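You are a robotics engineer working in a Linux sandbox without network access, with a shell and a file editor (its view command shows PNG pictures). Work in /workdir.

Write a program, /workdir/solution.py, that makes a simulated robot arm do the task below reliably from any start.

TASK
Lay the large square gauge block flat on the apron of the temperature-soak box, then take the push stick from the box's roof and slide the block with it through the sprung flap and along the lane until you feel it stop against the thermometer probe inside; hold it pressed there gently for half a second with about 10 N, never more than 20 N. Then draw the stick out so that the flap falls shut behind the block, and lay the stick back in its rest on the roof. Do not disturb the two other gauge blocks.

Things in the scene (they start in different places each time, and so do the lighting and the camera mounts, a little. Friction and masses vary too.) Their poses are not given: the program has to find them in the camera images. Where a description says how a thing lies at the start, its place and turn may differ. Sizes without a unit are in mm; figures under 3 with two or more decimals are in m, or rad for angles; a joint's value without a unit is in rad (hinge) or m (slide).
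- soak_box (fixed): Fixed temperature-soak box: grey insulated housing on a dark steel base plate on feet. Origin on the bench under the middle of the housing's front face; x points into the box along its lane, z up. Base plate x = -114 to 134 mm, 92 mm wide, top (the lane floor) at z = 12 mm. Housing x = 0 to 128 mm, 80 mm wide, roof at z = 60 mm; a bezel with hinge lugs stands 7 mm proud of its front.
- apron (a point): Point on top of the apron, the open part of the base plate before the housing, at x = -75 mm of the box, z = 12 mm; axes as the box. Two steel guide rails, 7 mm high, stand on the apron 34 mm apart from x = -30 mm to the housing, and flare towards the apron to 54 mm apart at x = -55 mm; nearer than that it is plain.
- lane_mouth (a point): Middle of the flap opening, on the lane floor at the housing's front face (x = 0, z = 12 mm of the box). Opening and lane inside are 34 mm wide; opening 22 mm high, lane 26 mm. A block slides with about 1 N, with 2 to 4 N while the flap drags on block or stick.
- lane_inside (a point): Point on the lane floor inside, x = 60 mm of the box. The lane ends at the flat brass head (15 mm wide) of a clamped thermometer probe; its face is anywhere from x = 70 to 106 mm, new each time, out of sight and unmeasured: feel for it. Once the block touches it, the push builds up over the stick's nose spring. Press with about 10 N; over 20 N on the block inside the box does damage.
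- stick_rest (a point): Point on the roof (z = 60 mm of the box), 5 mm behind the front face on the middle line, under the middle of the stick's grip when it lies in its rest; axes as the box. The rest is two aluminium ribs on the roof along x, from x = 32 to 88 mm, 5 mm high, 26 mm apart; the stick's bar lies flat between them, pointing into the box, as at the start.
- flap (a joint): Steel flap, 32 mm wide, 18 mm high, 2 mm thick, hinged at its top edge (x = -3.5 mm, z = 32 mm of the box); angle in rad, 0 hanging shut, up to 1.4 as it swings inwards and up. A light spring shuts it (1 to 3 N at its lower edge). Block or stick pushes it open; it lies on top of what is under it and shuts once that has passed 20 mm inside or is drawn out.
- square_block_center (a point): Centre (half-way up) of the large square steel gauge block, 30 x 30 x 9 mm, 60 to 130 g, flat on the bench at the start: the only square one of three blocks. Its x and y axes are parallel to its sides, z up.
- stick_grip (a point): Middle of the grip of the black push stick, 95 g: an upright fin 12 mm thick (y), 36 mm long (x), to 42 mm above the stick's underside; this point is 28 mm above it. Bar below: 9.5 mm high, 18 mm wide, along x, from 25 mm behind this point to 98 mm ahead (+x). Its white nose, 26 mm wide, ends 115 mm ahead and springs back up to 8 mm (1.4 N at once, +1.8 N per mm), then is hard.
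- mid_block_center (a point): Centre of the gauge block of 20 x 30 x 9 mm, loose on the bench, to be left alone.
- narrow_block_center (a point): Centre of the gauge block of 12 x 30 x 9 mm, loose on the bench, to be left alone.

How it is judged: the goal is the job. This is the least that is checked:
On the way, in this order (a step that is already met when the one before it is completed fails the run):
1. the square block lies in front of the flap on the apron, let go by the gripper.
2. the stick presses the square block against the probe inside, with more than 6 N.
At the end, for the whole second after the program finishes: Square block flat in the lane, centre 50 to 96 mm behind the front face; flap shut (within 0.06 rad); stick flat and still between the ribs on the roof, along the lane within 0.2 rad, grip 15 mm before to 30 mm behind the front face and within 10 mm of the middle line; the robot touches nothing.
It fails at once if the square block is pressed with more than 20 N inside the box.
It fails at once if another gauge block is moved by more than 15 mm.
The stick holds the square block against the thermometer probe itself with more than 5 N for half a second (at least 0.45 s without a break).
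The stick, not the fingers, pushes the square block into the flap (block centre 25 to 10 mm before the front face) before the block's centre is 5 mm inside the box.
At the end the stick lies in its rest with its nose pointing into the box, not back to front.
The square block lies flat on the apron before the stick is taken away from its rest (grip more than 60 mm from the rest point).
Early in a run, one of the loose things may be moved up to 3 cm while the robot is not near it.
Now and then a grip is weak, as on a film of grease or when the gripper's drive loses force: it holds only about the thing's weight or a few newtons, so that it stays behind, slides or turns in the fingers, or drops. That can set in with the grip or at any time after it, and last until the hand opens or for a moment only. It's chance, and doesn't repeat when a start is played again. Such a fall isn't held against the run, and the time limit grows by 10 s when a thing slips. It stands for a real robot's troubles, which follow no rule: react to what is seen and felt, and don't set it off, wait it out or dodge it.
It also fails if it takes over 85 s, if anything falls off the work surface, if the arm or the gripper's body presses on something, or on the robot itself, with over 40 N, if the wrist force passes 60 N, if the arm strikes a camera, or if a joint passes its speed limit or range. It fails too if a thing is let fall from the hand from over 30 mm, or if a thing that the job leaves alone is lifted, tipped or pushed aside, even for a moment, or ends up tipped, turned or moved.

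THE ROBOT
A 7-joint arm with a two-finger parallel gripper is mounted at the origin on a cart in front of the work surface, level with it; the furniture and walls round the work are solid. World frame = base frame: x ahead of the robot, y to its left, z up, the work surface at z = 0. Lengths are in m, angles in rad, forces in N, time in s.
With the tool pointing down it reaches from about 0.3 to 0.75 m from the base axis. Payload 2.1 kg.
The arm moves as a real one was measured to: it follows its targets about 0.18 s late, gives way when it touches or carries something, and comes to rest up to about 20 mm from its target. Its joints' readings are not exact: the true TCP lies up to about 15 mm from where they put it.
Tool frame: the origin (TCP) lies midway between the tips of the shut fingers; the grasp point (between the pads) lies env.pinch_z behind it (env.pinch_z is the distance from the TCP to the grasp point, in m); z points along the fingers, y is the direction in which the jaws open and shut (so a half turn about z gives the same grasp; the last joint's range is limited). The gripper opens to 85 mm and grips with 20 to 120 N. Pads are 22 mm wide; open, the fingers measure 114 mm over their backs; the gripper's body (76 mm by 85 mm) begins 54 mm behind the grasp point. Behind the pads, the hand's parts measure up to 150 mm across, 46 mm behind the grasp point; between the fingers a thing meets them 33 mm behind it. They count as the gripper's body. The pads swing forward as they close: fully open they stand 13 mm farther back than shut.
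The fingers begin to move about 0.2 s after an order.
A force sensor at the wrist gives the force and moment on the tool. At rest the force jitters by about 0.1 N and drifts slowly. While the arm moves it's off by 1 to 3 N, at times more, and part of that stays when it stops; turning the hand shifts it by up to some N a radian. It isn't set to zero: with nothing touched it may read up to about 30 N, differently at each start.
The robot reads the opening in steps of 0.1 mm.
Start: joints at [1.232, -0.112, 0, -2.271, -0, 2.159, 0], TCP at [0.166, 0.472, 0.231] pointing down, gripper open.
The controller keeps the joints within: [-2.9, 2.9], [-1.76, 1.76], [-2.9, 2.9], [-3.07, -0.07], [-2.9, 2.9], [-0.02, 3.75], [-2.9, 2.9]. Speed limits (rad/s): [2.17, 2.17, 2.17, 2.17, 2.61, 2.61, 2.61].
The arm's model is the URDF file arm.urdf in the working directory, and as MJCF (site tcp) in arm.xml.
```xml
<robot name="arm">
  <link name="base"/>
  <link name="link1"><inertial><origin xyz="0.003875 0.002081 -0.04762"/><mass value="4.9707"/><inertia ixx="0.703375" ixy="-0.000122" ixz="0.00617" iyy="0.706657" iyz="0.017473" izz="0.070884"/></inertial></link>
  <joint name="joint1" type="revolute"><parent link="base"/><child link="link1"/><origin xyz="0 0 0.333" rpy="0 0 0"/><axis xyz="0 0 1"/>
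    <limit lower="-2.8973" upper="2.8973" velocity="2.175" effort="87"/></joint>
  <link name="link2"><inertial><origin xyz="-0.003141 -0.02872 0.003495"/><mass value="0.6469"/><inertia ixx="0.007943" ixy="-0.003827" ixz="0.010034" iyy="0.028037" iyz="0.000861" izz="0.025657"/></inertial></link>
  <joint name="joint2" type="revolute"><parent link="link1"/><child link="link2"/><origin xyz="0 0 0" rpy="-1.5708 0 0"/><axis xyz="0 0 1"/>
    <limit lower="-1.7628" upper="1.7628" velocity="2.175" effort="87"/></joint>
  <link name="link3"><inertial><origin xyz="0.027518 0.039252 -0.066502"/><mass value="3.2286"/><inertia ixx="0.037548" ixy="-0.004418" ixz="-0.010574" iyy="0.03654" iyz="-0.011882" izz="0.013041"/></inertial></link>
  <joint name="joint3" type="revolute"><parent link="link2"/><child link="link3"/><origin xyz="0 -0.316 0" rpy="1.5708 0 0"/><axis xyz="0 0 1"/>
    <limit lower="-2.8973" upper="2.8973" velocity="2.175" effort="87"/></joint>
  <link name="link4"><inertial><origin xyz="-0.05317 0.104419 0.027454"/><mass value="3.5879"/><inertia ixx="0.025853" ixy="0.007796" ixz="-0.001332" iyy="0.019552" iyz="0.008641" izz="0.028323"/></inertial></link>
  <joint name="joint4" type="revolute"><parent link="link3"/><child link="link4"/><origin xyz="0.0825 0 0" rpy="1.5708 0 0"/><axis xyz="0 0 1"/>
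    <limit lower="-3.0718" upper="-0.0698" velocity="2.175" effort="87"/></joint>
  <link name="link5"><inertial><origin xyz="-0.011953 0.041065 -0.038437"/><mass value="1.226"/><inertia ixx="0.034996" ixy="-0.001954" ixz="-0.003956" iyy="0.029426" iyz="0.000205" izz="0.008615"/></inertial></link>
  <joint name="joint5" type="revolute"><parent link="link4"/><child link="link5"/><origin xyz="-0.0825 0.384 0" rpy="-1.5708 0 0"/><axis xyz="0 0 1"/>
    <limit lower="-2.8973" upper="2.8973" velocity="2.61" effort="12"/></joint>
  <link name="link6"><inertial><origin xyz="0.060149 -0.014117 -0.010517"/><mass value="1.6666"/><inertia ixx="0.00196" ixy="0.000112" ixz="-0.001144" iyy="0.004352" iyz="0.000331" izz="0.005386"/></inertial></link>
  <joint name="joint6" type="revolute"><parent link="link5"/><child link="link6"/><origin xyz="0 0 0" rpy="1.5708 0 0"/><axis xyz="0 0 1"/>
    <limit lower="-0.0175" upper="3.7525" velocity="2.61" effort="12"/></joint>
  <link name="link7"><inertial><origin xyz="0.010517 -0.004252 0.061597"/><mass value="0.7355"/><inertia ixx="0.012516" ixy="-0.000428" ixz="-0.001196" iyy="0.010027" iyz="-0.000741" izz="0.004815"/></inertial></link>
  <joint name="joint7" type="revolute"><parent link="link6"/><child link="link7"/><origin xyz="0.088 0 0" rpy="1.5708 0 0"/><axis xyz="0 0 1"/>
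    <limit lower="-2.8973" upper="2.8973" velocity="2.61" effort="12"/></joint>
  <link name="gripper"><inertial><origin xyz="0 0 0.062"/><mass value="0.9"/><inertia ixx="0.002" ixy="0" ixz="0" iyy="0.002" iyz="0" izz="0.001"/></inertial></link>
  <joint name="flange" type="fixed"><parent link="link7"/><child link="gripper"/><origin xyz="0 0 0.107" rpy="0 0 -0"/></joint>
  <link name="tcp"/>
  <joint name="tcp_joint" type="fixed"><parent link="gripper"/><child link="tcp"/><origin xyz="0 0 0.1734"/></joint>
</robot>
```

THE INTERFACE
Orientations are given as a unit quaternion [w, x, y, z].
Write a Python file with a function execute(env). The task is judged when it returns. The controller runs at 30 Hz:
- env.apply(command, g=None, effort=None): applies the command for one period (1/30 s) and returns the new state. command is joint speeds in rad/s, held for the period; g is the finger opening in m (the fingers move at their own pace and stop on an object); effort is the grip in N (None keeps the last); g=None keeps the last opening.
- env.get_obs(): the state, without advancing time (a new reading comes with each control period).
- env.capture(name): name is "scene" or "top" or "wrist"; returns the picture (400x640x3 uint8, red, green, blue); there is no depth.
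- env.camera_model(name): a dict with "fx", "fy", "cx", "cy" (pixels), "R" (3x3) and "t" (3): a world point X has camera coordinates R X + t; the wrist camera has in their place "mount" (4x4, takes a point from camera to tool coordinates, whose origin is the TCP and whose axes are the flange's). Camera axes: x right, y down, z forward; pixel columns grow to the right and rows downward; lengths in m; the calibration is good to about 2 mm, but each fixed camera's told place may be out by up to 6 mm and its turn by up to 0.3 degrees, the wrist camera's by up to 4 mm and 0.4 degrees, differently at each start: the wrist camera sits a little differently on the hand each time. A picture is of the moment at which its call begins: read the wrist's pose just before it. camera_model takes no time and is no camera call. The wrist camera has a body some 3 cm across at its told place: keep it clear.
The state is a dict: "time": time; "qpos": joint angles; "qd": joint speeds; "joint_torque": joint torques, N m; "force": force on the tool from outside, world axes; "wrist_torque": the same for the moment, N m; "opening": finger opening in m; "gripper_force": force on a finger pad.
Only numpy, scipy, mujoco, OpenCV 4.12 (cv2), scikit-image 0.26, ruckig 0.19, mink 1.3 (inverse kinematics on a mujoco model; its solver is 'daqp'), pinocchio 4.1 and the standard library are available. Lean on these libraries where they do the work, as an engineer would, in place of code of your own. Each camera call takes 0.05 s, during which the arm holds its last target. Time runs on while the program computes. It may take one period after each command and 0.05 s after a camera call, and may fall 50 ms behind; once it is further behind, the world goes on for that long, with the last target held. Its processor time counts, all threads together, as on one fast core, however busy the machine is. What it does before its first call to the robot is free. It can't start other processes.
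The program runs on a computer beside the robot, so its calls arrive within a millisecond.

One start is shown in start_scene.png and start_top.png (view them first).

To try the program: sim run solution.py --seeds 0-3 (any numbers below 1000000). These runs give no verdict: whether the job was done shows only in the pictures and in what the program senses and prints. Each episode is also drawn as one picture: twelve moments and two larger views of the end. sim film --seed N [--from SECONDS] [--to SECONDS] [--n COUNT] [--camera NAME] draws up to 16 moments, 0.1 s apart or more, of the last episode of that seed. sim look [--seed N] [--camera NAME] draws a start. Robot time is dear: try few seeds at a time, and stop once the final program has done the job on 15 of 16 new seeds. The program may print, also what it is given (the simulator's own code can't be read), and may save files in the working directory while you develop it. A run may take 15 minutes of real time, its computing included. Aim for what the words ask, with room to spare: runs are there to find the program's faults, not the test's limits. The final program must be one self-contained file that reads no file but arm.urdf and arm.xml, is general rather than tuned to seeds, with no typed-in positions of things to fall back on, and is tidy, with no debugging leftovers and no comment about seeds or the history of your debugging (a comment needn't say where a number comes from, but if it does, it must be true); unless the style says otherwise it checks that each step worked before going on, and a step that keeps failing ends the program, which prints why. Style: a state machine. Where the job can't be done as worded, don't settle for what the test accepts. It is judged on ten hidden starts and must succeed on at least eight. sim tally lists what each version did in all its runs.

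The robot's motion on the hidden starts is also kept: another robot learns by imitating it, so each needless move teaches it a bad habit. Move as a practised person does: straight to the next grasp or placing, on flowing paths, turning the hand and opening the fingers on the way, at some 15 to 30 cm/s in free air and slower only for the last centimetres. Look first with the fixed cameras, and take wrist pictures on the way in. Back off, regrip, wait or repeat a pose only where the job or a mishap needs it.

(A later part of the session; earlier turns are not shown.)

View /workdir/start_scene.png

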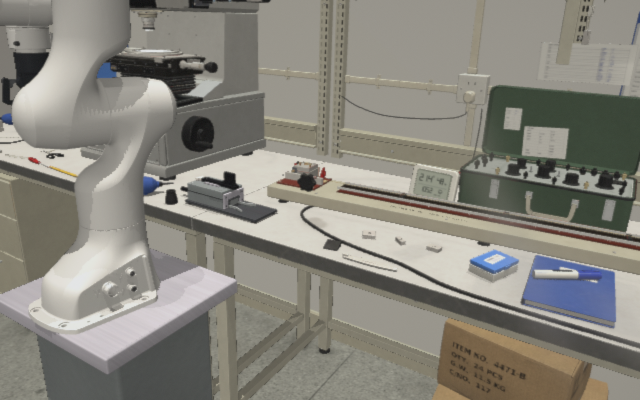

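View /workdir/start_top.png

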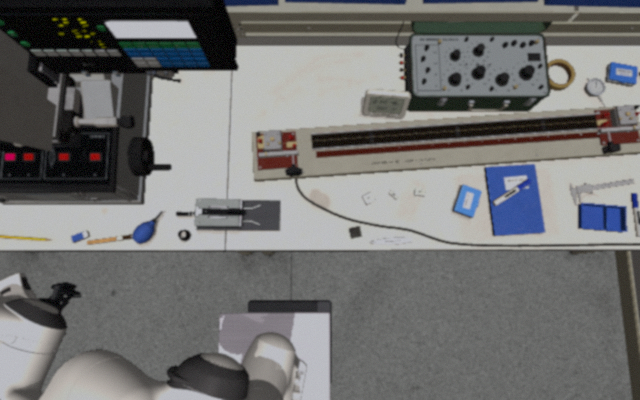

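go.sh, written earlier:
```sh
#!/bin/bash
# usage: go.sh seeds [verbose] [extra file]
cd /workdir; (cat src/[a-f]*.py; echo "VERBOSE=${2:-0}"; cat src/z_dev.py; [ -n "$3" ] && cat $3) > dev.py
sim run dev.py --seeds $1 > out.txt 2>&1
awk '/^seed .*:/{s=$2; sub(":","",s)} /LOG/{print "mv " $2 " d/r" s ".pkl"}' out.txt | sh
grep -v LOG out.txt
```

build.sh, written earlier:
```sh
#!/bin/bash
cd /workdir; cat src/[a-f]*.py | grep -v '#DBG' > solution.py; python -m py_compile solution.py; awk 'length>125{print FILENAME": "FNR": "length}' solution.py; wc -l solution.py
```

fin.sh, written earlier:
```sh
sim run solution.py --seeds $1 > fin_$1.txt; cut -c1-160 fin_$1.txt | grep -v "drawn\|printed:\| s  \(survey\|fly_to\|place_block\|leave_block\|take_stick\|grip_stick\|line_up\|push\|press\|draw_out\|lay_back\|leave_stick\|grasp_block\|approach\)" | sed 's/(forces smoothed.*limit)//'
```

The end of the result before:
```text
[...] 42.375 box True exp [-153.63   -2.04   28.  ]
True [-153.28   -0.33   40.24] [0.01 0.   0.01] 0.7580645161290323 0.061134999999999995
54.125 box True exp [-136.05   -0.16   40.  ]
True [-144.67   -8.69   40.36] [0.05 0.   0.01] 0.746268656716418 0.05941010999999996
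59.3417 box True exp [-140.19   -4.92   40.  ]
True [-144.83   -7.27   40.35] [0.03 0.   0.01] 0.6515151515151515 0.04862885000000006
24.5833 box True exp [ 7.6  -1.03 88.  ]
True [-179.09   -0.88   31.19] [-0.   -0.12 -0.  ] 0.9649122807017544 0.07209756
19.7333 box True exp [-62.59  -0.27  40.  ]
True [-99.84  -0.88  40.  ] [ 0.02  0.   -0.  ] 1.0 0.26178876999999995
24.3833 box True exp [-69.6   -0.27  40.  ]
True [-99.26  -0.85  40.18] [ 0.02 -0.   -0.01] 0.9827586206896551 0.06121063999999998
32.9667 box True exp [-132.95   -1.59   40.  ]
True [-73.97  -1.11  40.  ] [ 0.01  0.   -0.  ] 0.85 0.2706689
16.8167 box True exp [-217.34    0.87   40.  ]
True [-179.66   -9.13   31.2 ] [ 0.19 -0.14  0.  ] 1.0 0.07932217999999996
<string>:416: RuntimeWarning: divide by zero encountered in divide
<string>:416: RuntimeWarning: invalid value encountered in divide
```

```bash
cd /workdir; python - <<'E'
from ed import sub
sub('src/c_scene.py',("""/ (patch[row, col] - ring[row, col]) - 0.25, 0, 0.4)""","""/ max(patch[row, col] - ring[row, col], 1) - 0.25, 0, 0.4)"""),
("/ weight.sum()\n            if in_picture","/ (weight.sum() + 1e-9)\n            if in_picture"))
E
./build.sh; sh fin.sh 128; sh fin.sh 131-135
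```

```text
1871 solution.py
seed 128: ran (24.97 s, 0.29 s of it while the program computed)
  peaks : {'wrist_N': 10.63, 'joint_speed': 0.54}
             pressed with 9.6 N, probe at about x = 72 mm
    Done: the block is in the box and the stick is back in its rest.
1 run
seed 131: ran (23.97 s, 0.28 s of it while the program computed)
  peaks : {'wrist_N': 10.62, 'joint_speed': 0.37}
             pressed with 10.1 N, probe at about x = 71 mm
    Done: the block is in the box and the stick is back in its rest.
seed 132: ran (25.47 s, 0.3 s of it while the program computed)
  peaks : {'wrist_N': 10.71, 'joint_speed': 0.42}
             pressed with 9.7 N, probe at about x = 98 mm
    Done: the block is in the box and the stick is back in its rest.
seed 133: ran (24.92 s, 0.25 s of it while the program computed)
  peaks : {'wrist_N': 10.69, 'joint_speed': 0.54}
             pressed with 9.9 N, probe at about x = 91 mm
    Done: the block is in the box and the stick is back in its rest.
seed 134: ran (24.19 s, 0.29 s of it while the program computed)
  peaks : {'wrist_N': 10.61, 'joint_speed': 0.5}
             pressed with 9.9 N, probe at about x = 80 mm
    Done: the block is in the box and the stick is back in its rest.
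seed 135: ran (64.46 s, 0.26 s of it while the program computed)
  peaks : {'wrist_N': 9.33, 'joint_speed': 0.52}
      4.5 s  pull_block_out
             the square block does not lie well on the apron
     19.9 s  search_block
             the square block was not found
     29.4 s  search_block
             the square block was not found
     40.6 s  search_block
             the square block was not found
     51.7 s  search_block
             the square block was not found
    Stopped: search_block failed 4 times; the last time, the square block was not found.
5 run
```

```bash
cd /workdir; sed -i "s/\['time'\] > 70/['time'] > TMAX/; s/^np.set_printoptions/TMAX = 70\nnp.set_printoptions/" src/z_dev.py; echo "TMAX=24" > inj.py; N=80 ./go.sh 135 0 inj.py | grep -v "plain" | head -40;  OMP_NUM_THREADS=1 python -c "
from show import *
pics(135,13,24,x0=200,x1=560,S=1.4)"
```

View /workdir/m.png

```text
seed 135: ran (25.32 s, 0.25 s of it while the program computed)
  peaks (forces smoothed over 0.04 s; joint_speed as a share of its limit): {'wrist_N': 9.05, 'joint_speed': 0.51}
  printed:
      0.0 s  survey
      0.5 s  fly_to_block
      3.7 s  approach_block
       labels 3.8 12 0.92 0.15 -59,-93 |
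       labels 4.0 30 0.96 0.05 16,-5 | 12 0.96 0.16 -59,-93 |
       labels 4.3 30 0.95 0.06 0,0 |
       room [0.01  0.013] [2.794 0.45  0.    0.045 1.   ]
      4.5 s  pull_block_out
       touch -0.8277097890199243
       reached [ 2.656 -1.021  0.344]
     14.0 s  approach_block
       labels 14.1 30 0.96 0.07 -1,-2 |
       labels 14.3 30 0.96 0.09 -0,0 |
       room [0.015 0.   ] [2.515 0.    0.    0.045 0.   ]
     14.4 s  grasp_block
       labels 14.8 30 0.96 0.05 0,1 |
       offset [ 0.862 -0.289  5.305] 0.028272000000000002
     16.0 s  place_block
       way out [0. 0. 0.]
       touch -0.4733464717070236
     19.3 s  leave_block
       labels 19.6 30 0.89 0.11 1,-1 |
       block in box [-76.923  -1.659  21.   ] 0.018433471983453575
     19.6 s  take_stick
     21.1 s  grip_stick
       held [-1.167  0.    15.48 ] [ 0.    -0.002  0.   ]
       hold [-1.167 -0.    15.48 ] [-0.    -0.002 -0.   ] [379.029  47.013]
     21.6 s  line_up
     23.7 s  push
    Traceback (most recent call last):
      File "/workdir/dev.py", line 1919, in execute
        try: job.run()
             ~~~~~~~^^
      File "/workdir/dev.py", line 980, in run
        state = getattr(self, state)()
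      File "/workdir/dev.py", line 1686, in push
        if self.follow(0, self.watch_stick, 0.35, lambda: jammed() or arm.now > arrival - 0.25):
```

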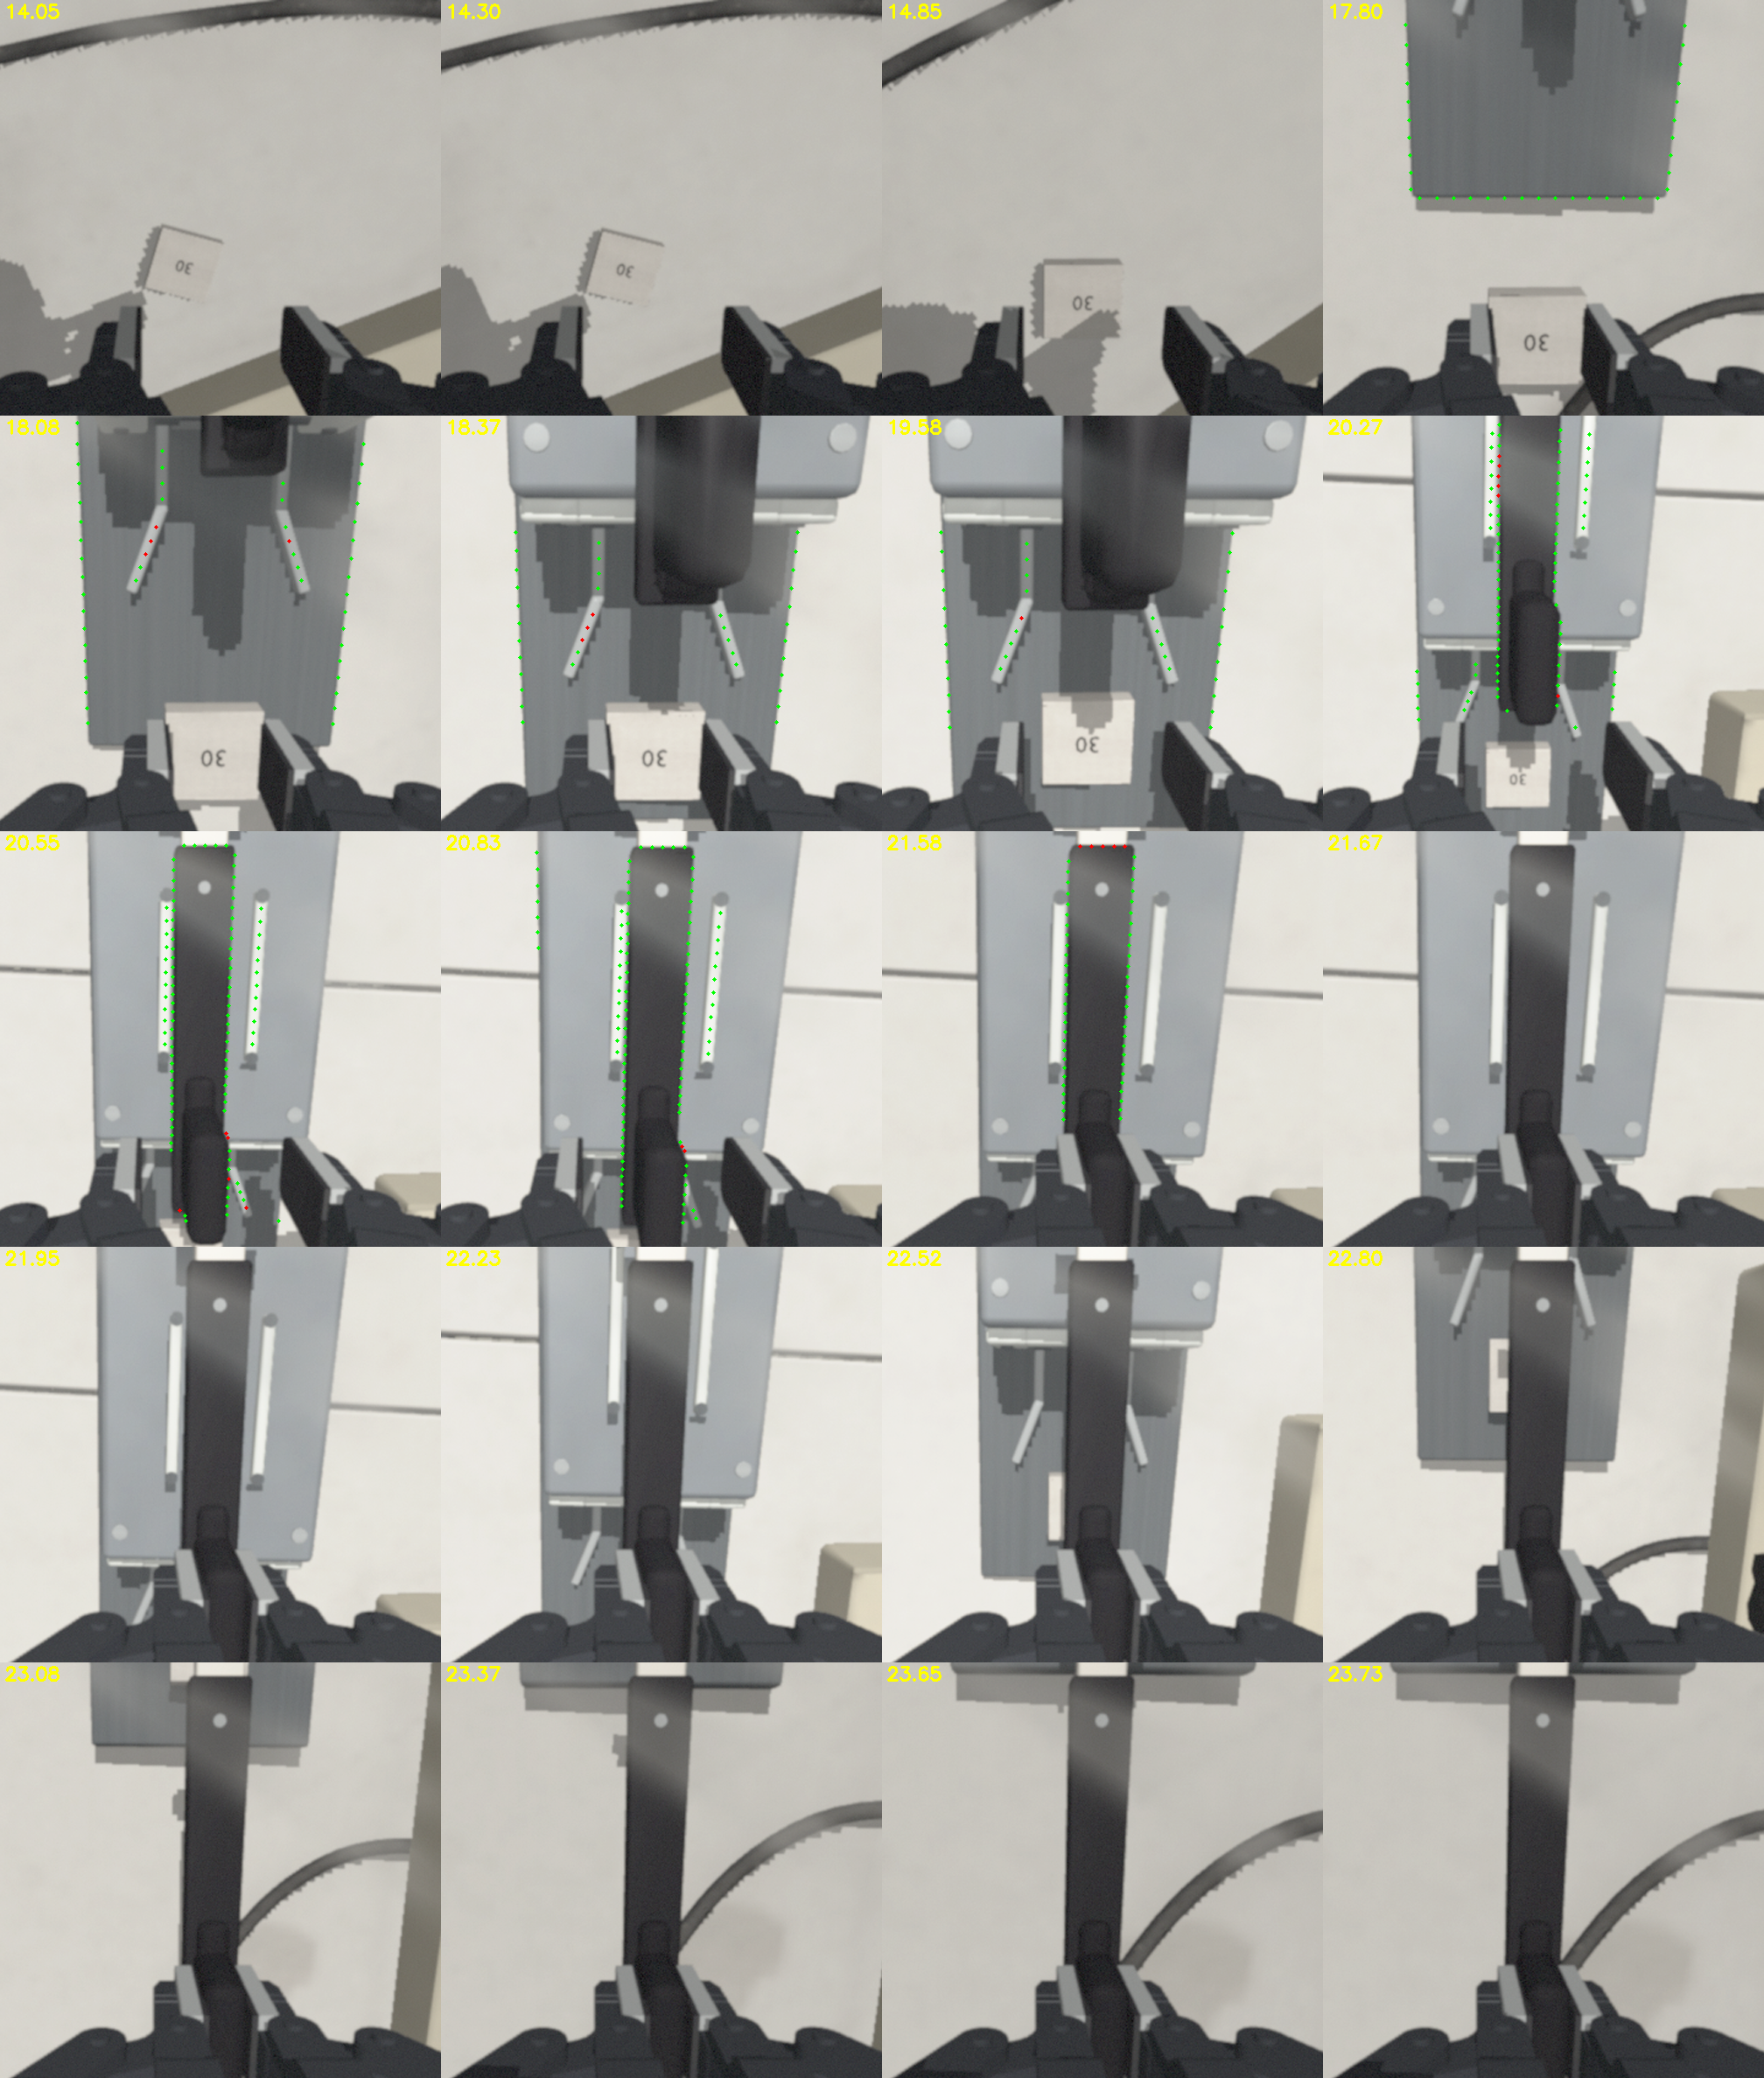

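```bash
cd /workdir; python - <<'E'
from ed import sub
sub('src/c_scene.py',("""        hand += [outline(camera, stick, solid)[0] for solid in (BAR, FIN)] + [outline(camera, block, BLOCK)[0]]
""","""        hand += [outline(camera, stick, solid)[0] for solid in (BAR, FIN)]
        if name == "block":
            rows = silhouette(camera, T, BLOCK, 2 * MM)
            rows[:, 6:9] *= -1
            return unhidden(rows, hand, 2)
        hand.append(outline(camera, block, BLOCK)[0])
"""))
sub('src/f_job.py',("""        if not squares:
            return False
""","""        if not squares:
            return self.ground(expected) == FLOOR and self.see_block_outline(shot)
"""),
("""    def expected_dot(""",'''    def see_block_outline(self, shot):
        """On the dark plate the block shows by its outline, even when a shadow spoils its label."""
        self.scene.put("block", self.scene.pose["block"], [0.005, 0.005, 0, 0, 0, 0.15])
        steps = lattice((0.008, 0.001), (0.008, 0.001), None, None, None, (0.2, 0.1))
        seen = self.scene.fit(shot, "block", steps, least=0.65)
        self.sightings += seen
        return seen

    def expected_dot('''))
E
cat > v13.py <<'E'
from show import *
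exec(open('src/e_arm.py').read()+open('src/f_job.py').read())
for s in (135,128,9,3,5,6,7,116,113,111,35,66,44):
    c,l,p=load(s); i=[k for k,x in enumerate(p) if 'block' in x['in_hand']][-1]+1; r=[]
    for x,off in ((p[i],0),(p[i],.005),(p[-1],None)):
        J=Job.__new__(Job); S=J.scene=Scene(c['wrist']); S.joints=x['joints'].copy(); S.pose=dict(x['pose']); S.cov=x['cov'].copy(); S.in_hand=set(x['in_hand']); J.sightings=0
        sh=Shot(x['im'],x['o']); S.fit(sh,'box'); S.debug=None
        if off is None: J.expect_block(carry(S.pose['box'],[-.06,0,0])[:2],angles(S.pose['box'])[0])
        else: S.pose['block']=S.pose['block']@frame([off,-off,0],off*20)
        t=time.process_time(); ok=J.see_block_outline(sh); T=inv(S.pose['box'])@S.pose['block']; r.append('%s %s %s %.3f %.0fms'%(ok,S.debug and '%.2f/%d'%(S.debug[-1],len(S.debug[1])),(T[:2,3]*1e3).round(1),angles(T)[0],1e3*(time.process_time()-t)))
    print(s,' | '.join(r))
E
OMP_NUM_THREADS=1 python v13.py
```

```text
135 True 0.96/51 [-76.6  -1.7] 0.014 10ms | True 0.96/51 [-76.5  -1.6] 0.014 12ms | False None [-60.  -0.] -0.000 2ms
128 True 1.00/49 [-75.5  -1. ] 0.002 10ms | True 1.00/49 [-75.4  -1. ] 0.002 10ms | False 0.38/29 [-60.  -0.] -0.000 7ms
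9 True 0.94/49 [-76.5  -0.9] 0.005 9ms | True 0.94/49 [-76.4  -0.9] 0.006 10ms | False None [-60.  -0.] -0.000 4ms
3 True 1.00/51 [-75.4  -1.2] 0.013 10ms | True 1.00/51 [-75.3  -1.2] 0.013 8ms | False None [-60.  -0.] 0.000 4ms
5 True 1.00/49 [-75.9  -1.7] 0.000 9ms | True 1.00/49 [-75.9  -1.7] 0.001 9ms | False None [-60.  -0.] 0.000 2ms
6 True 1.00/49 [-75.8  -0.8] -0.027 9ms | True 1.00/49 [-75.7  -0.8] -0.026 8ms | False None [-60.  -0.] 0.000 4ms
7 True 1.00/50 [-75.4  -0.9] 0.004 9ms | True 1.00/50 [-75.3  -0.9] 0.005 9ms | False None [-60.  -0.] 0.000 4ms
116 True 1.00/51 [-75.7  -1.4] -0.015 8ms | True 1.00/51 [-75.7  -1.4] -0.015 9ms | False None [-60.  -0.] 0.000 4ms
113 True 1.00/49 [-76.8  -1.3] -0.006 9ms | True 1.00/48 [-76.7  -1.3] -0.006 10ms | False None [-60.  -0.] 0.000 4ms
111 True 1.00/51 [-75.8  -1.5] -0.018 8ms | True 1.00/51 [-75.8  -1.4] -0.018 9ms | False None [-60.  -0.] 0.000 5ms
35 True 0.94/51 [-76.3  -1.9] -0.022 8ms | True 0.94/51 [-76.3  -1.9] -0.021 9ms | False None [-60.  -0.] -0.000 4ms
66 True 1.00/49 [-76.4  -1. ] 0.009 9ms | True 1.00/49 [-76.3  -1. ] 0.009 9ms | False None [-60.  -0.] 0.000 5ms
44 False 0.56/48 [-75.3   0.8] 0.001 9ms | False 0.62/45 [-70.3  -4.2] 0.101 9ms | False None [-60.  -0.] 0.000 4ms
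```

```bash
cd /workdir; sed -i 's/"block", steps, least=0.65)/"block", steps)/' src/f_job.py; ./build.sh; md5sum solution.py; sh fin.sh 135; sh fin.sh 136-140
```

```text
1884 solution.py
70796f929139f526e0887774c3181e7e  solution.py
seed 135: ran (33.55 s, 0.27 s of it while the program computed)
  peaks : {'wrist_N': 10.92, 'joint_speed': 0.52}
      4.5 s  pull_block_out
             pressed with 9.9 N, probe at about x = 77 mm
    Done: the block is in the box and the stick is back in its rest.
1 run
seed 136: ran (25.89 s, 0.23 s of it while the program computed)
  peaks : {'wrist_N': 10.71, 'joint_speed': 0.55}
             pressed with 9.6 N, probe at about x = 99 mm
    Done: the block is in the box and the stick is back in its rest.
seed 137: ran (24.77 s, 0.24 s of it while the program computed)
  peaks : {'wrist_N': 11.13, 'joint_speed': 0.54}
             pressed with 9.8 N, probe at about x = 86 mm
    Done: the block is in the box and the stick is back in its rest.
seed 138: ran (25.77 s, 0.25 s of it while the program computed)
  peaks : {'wrist_N': 10.74, 'joint_speed': 0.51}
             the stick moved in the fingers
     13.0 s  recheck_hold
             pressed with 10.0 N, probe at about x = 100 mm
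    Done: the block is in the box and the stick is back in its rest.
seed 139: ran (31.83 s, 0.27 s of it while the program computed)
  peaks : {'wrist_N': 10.86, 'joint_speed': 0.54}
             the grip on the stick gave way
     13.4 s  recheck_hold
     13.8 s  set_down
     16.4 s  find_stick
             pressed with 9.7 N, probe at about x = 104 mm
    Done: the block is in the box and the stick is back in its rest.
seed 140: ran (25.26 s, 0.29 s of it while the program computed)
  peaks : {'wrist_N': 10.73, 'joint_speed': 0.51}
             pressed with 9.6 N, probe at about x = 91 mm
    Done: the block is in the box and the stick is back in its rest.
5 run
```

```bash
cd /workdir; sh fin.sh 141-146
```

```text
seed 141: ran (25.16 s, 0.33 s of it while the program computed)
  peaks : {'wrist_N': 10.45, 'joint_speed': 0.47}
             pressed with 9.5 N, probe at about x = 88 mm
    Done: the block is in the box and the stick is back in its rest.
seed 142: ran (24.12 s, 0.23 s of it while the program computed)
  peaks : {'wrist_N': 10.54, 'joint_speed': 0.55}
             pressed with 9.7 N, probe at about x = 97 mm
    Done: the block is in the box and the stick is back in its rest.
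seed 143: ran (37.2 s, 0.27 s of it while the program computed)
  peaks : {'wrist_N': 10.52, 'joint_speed': 0.54}
             the fingers landed on something beside the square block
      6.5 s  retry_grasp
      8.6 s  pull_block_out
             pressed with 9.6 N, probe at about x = 94 mm
             the stick moved in the fingers
     32.2 s  recheck_hold
    Done: the block is in the box and the stick is back in its rest.
seed 144: ran (23.72 s, 0.17 s of it while the program computed)
  peaks : {'wrist_N': 10.56, 'joint_speed': 0.54}
             pressed with 9.7 N, probe at about x = 80 mm
    Done: the block is in the box and the stick is back in its rest.
seed 145: ran (25.37 s, 0.28 s of it while the program computed)
  peaks : {'wrist_N': 10.58, 'joint_speed': 0.54}
             pressed with 9.7 N, probe at about x = 101 mm
    Done: the block is in the box and the stick is back in its rest.
seed 146: ran (25.16 s, 0.24 s of it while the program computed)
  peaks : {'wrist_N': 11.02, 'joint_speed': 0.48}
             pressed with 10.0 N, probe at about x = 100 mm
    Done: the block is in the box and the stick is back in its rest.
6 run
```

```bash
cd /workdir; sh fin.sh 147-151; sim film --seed 143 --from 4.5 --to 18 --n 12 --camera wrist
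```

View /workdir/pics/part_14_143.png

```text
seed 147: ran (24.91 s, 0.31 s of it while the program computed)
  peaks : {'wrist_N': 10.84, 'joint_speed': 0.46}
             pressed with 10.0 N, probe at about x = 97 mm
    Done: the block is in the box and the stick is back in its rest.
seed 148: ran (25.24 s, 0.31 s of it while the program computed)
  peaks : {'wrist_N': 10.78, 'joint_speed': 0.39}
             pressed with 9.9 N, probe at about x = 83 mm
    Done: the block is in the box and the stick is back in its rest.
seed 149: ran (24.65 s, 0.33 s of it while the program computed)
  peaks : {'wrist_N': 10.49, 'joint_speed': 0.5}
             pressed with 9.7 N, probe at about x = 85 mm
    Done: the block is in the box and the stick is back in its rest.
seed 150: ran (25.67 s, 0.25 s of it while the program computed)
  peaks : {'wrist_N': 10.61, 'joint_speed': 0.35}
             pressed with 10.1 N, probe at about x = 93 mm
    Done: the block is in the box and the stick is back in its rest.
seed 151: ran (33.22 s, 0.24 s of it while the program computed)
  peaks : {'wrist_N': 10.42, 'joint_speed': 0.53}
             the square block is not where it was expected
      5.0 s  search_block
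             the grip on the stick gave way
     20.6 s  recheck_hold
             pressed with 9.7 N, probe at about x = 87 mm
    Done: the block is in the box and the stick is back in its rest.
5 run
picture: /workdir/pics/part_14_143.png
```

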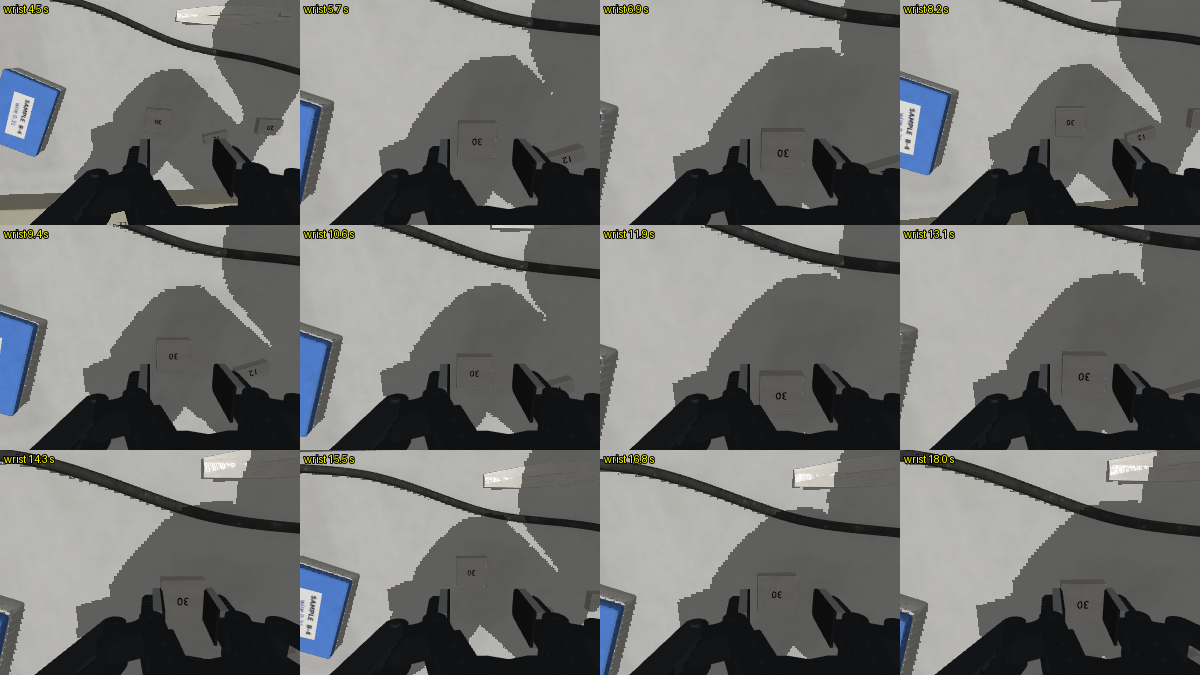

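```bash
cd /workdir; python - <<'E'
import cv2,glob,numpy as np
out=[]
for s in range(136,152):
    f=sorted(glob.glob(f'pics/film_*_{s}.png'))[-1]; im=cv2.imread(f)
    w=cv2.resize(im[675:1125,180:500],(192,270)); t=cv2.resize(im[830:1010,800:1100],(450,270),interpolation=cv2.INTER_CUBIC)
    cv2.putText(w,str(s),(3,20),0,.7,(0,0,255),2); out.append(np.hstack([w,t]))
out+=[out[0]*0]*2
cv2.imwrite('m.png',np.vstack([np.hstack(out[i:i+3]) for i in range(0,18,3)]))
E
sim film --seed 143 --from 3 --to 37 --n 2 --camera top; sim tally | tail -8; md5sum solution.py; grep -n -i "seed\|debug\|DBG\|open(" solution.py
```

View /workdir/m.png

View /workdir/pics/part_15_143.png

```text
picture: /workdir/pics/part_15_143.png
version 24, dev.py: 1 runs, on seeds 111; peak wrist force 33 N, highest fall 0 mm, largest shift of a thing to be left alone 0 mm
version 25, dev.py: 2 runs, on seeds 111,113; peak wrist force 11 N, highest fall 0 mm, largest shift of a thing to be left alone 0 mm
version 26, dev.py: 1 runs, on seeds 116; peak wrist force 11 N, highest fall 2 mm, largest shift of a thing to be left alone 0 mm
version 27, solution.py: 11 runs, on seeds 120-130; peak wrist force 11 N, highest fall 0 mm, largest shift of a thing to be left alone 0 mm
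version 28, dev.py: 1 runs, on seeds 128; peak wrist force 4 N, highest fall 0 mm, largest shift of a thing to be left alone 0 mm
version 29, solution.py: 6 runs, on seeds 128,131-135; peak wrist force 11 N, highest fall 0 mm, largest shift of a thing to be left alone 0 mm
version 30, dev.py: 1 runs, on seeds 135; peak wrist force 9 N, highest fall 0 mm, largest shift of a thing to be left alone 0 mm
version 31, solution.py as it stands: 17 runs, on seeds 135-151; peak wrist force 11 N, highest fall 4 mm, largest shift of a thing to be left alone 0 mm
70796f929139f526e0887774c3181e7e  solution.py
```

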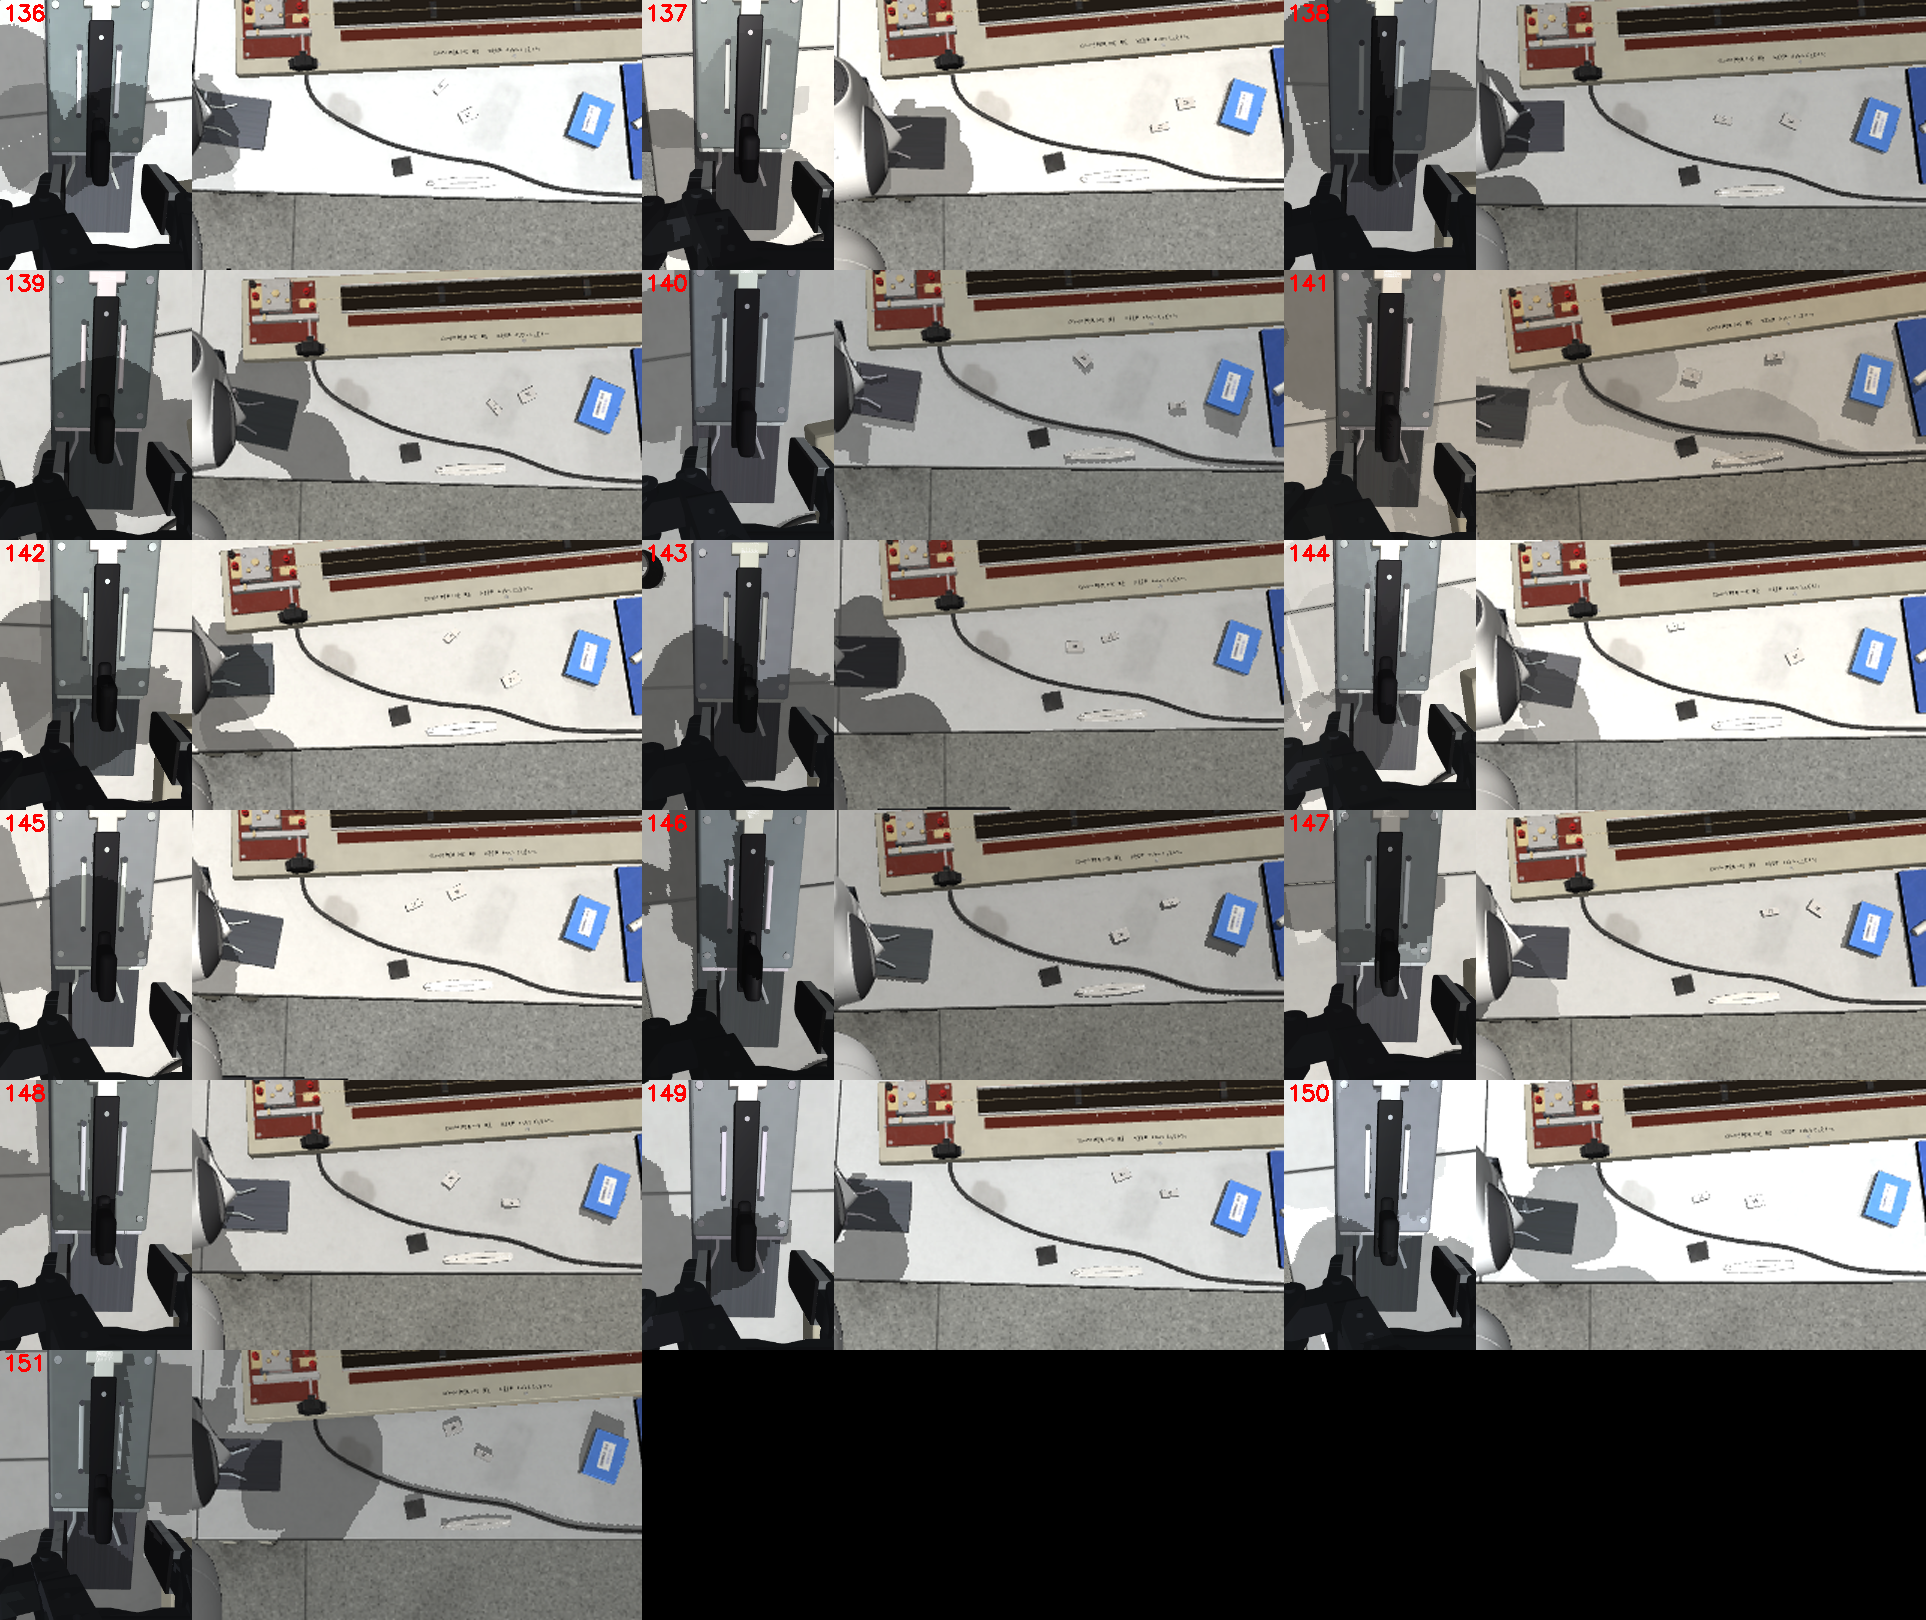

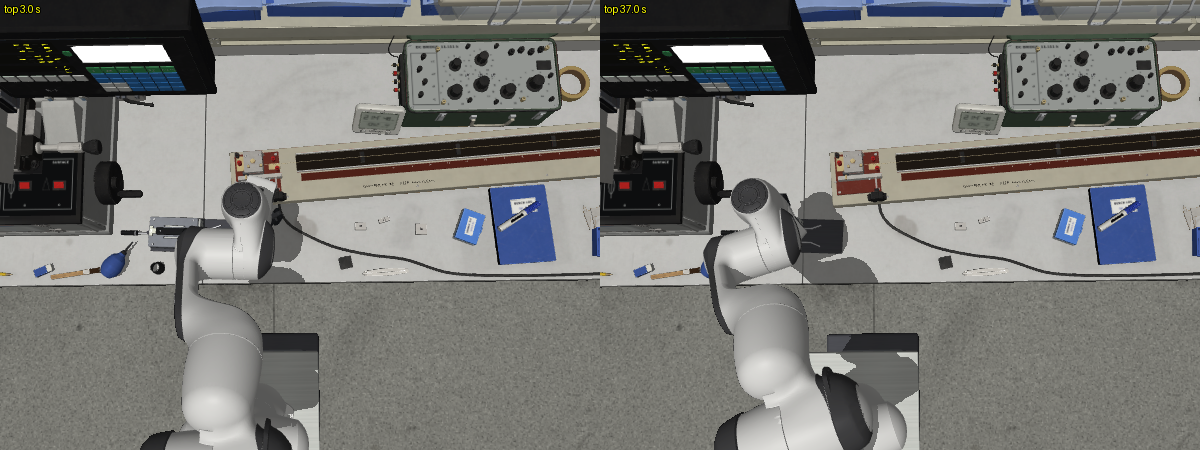

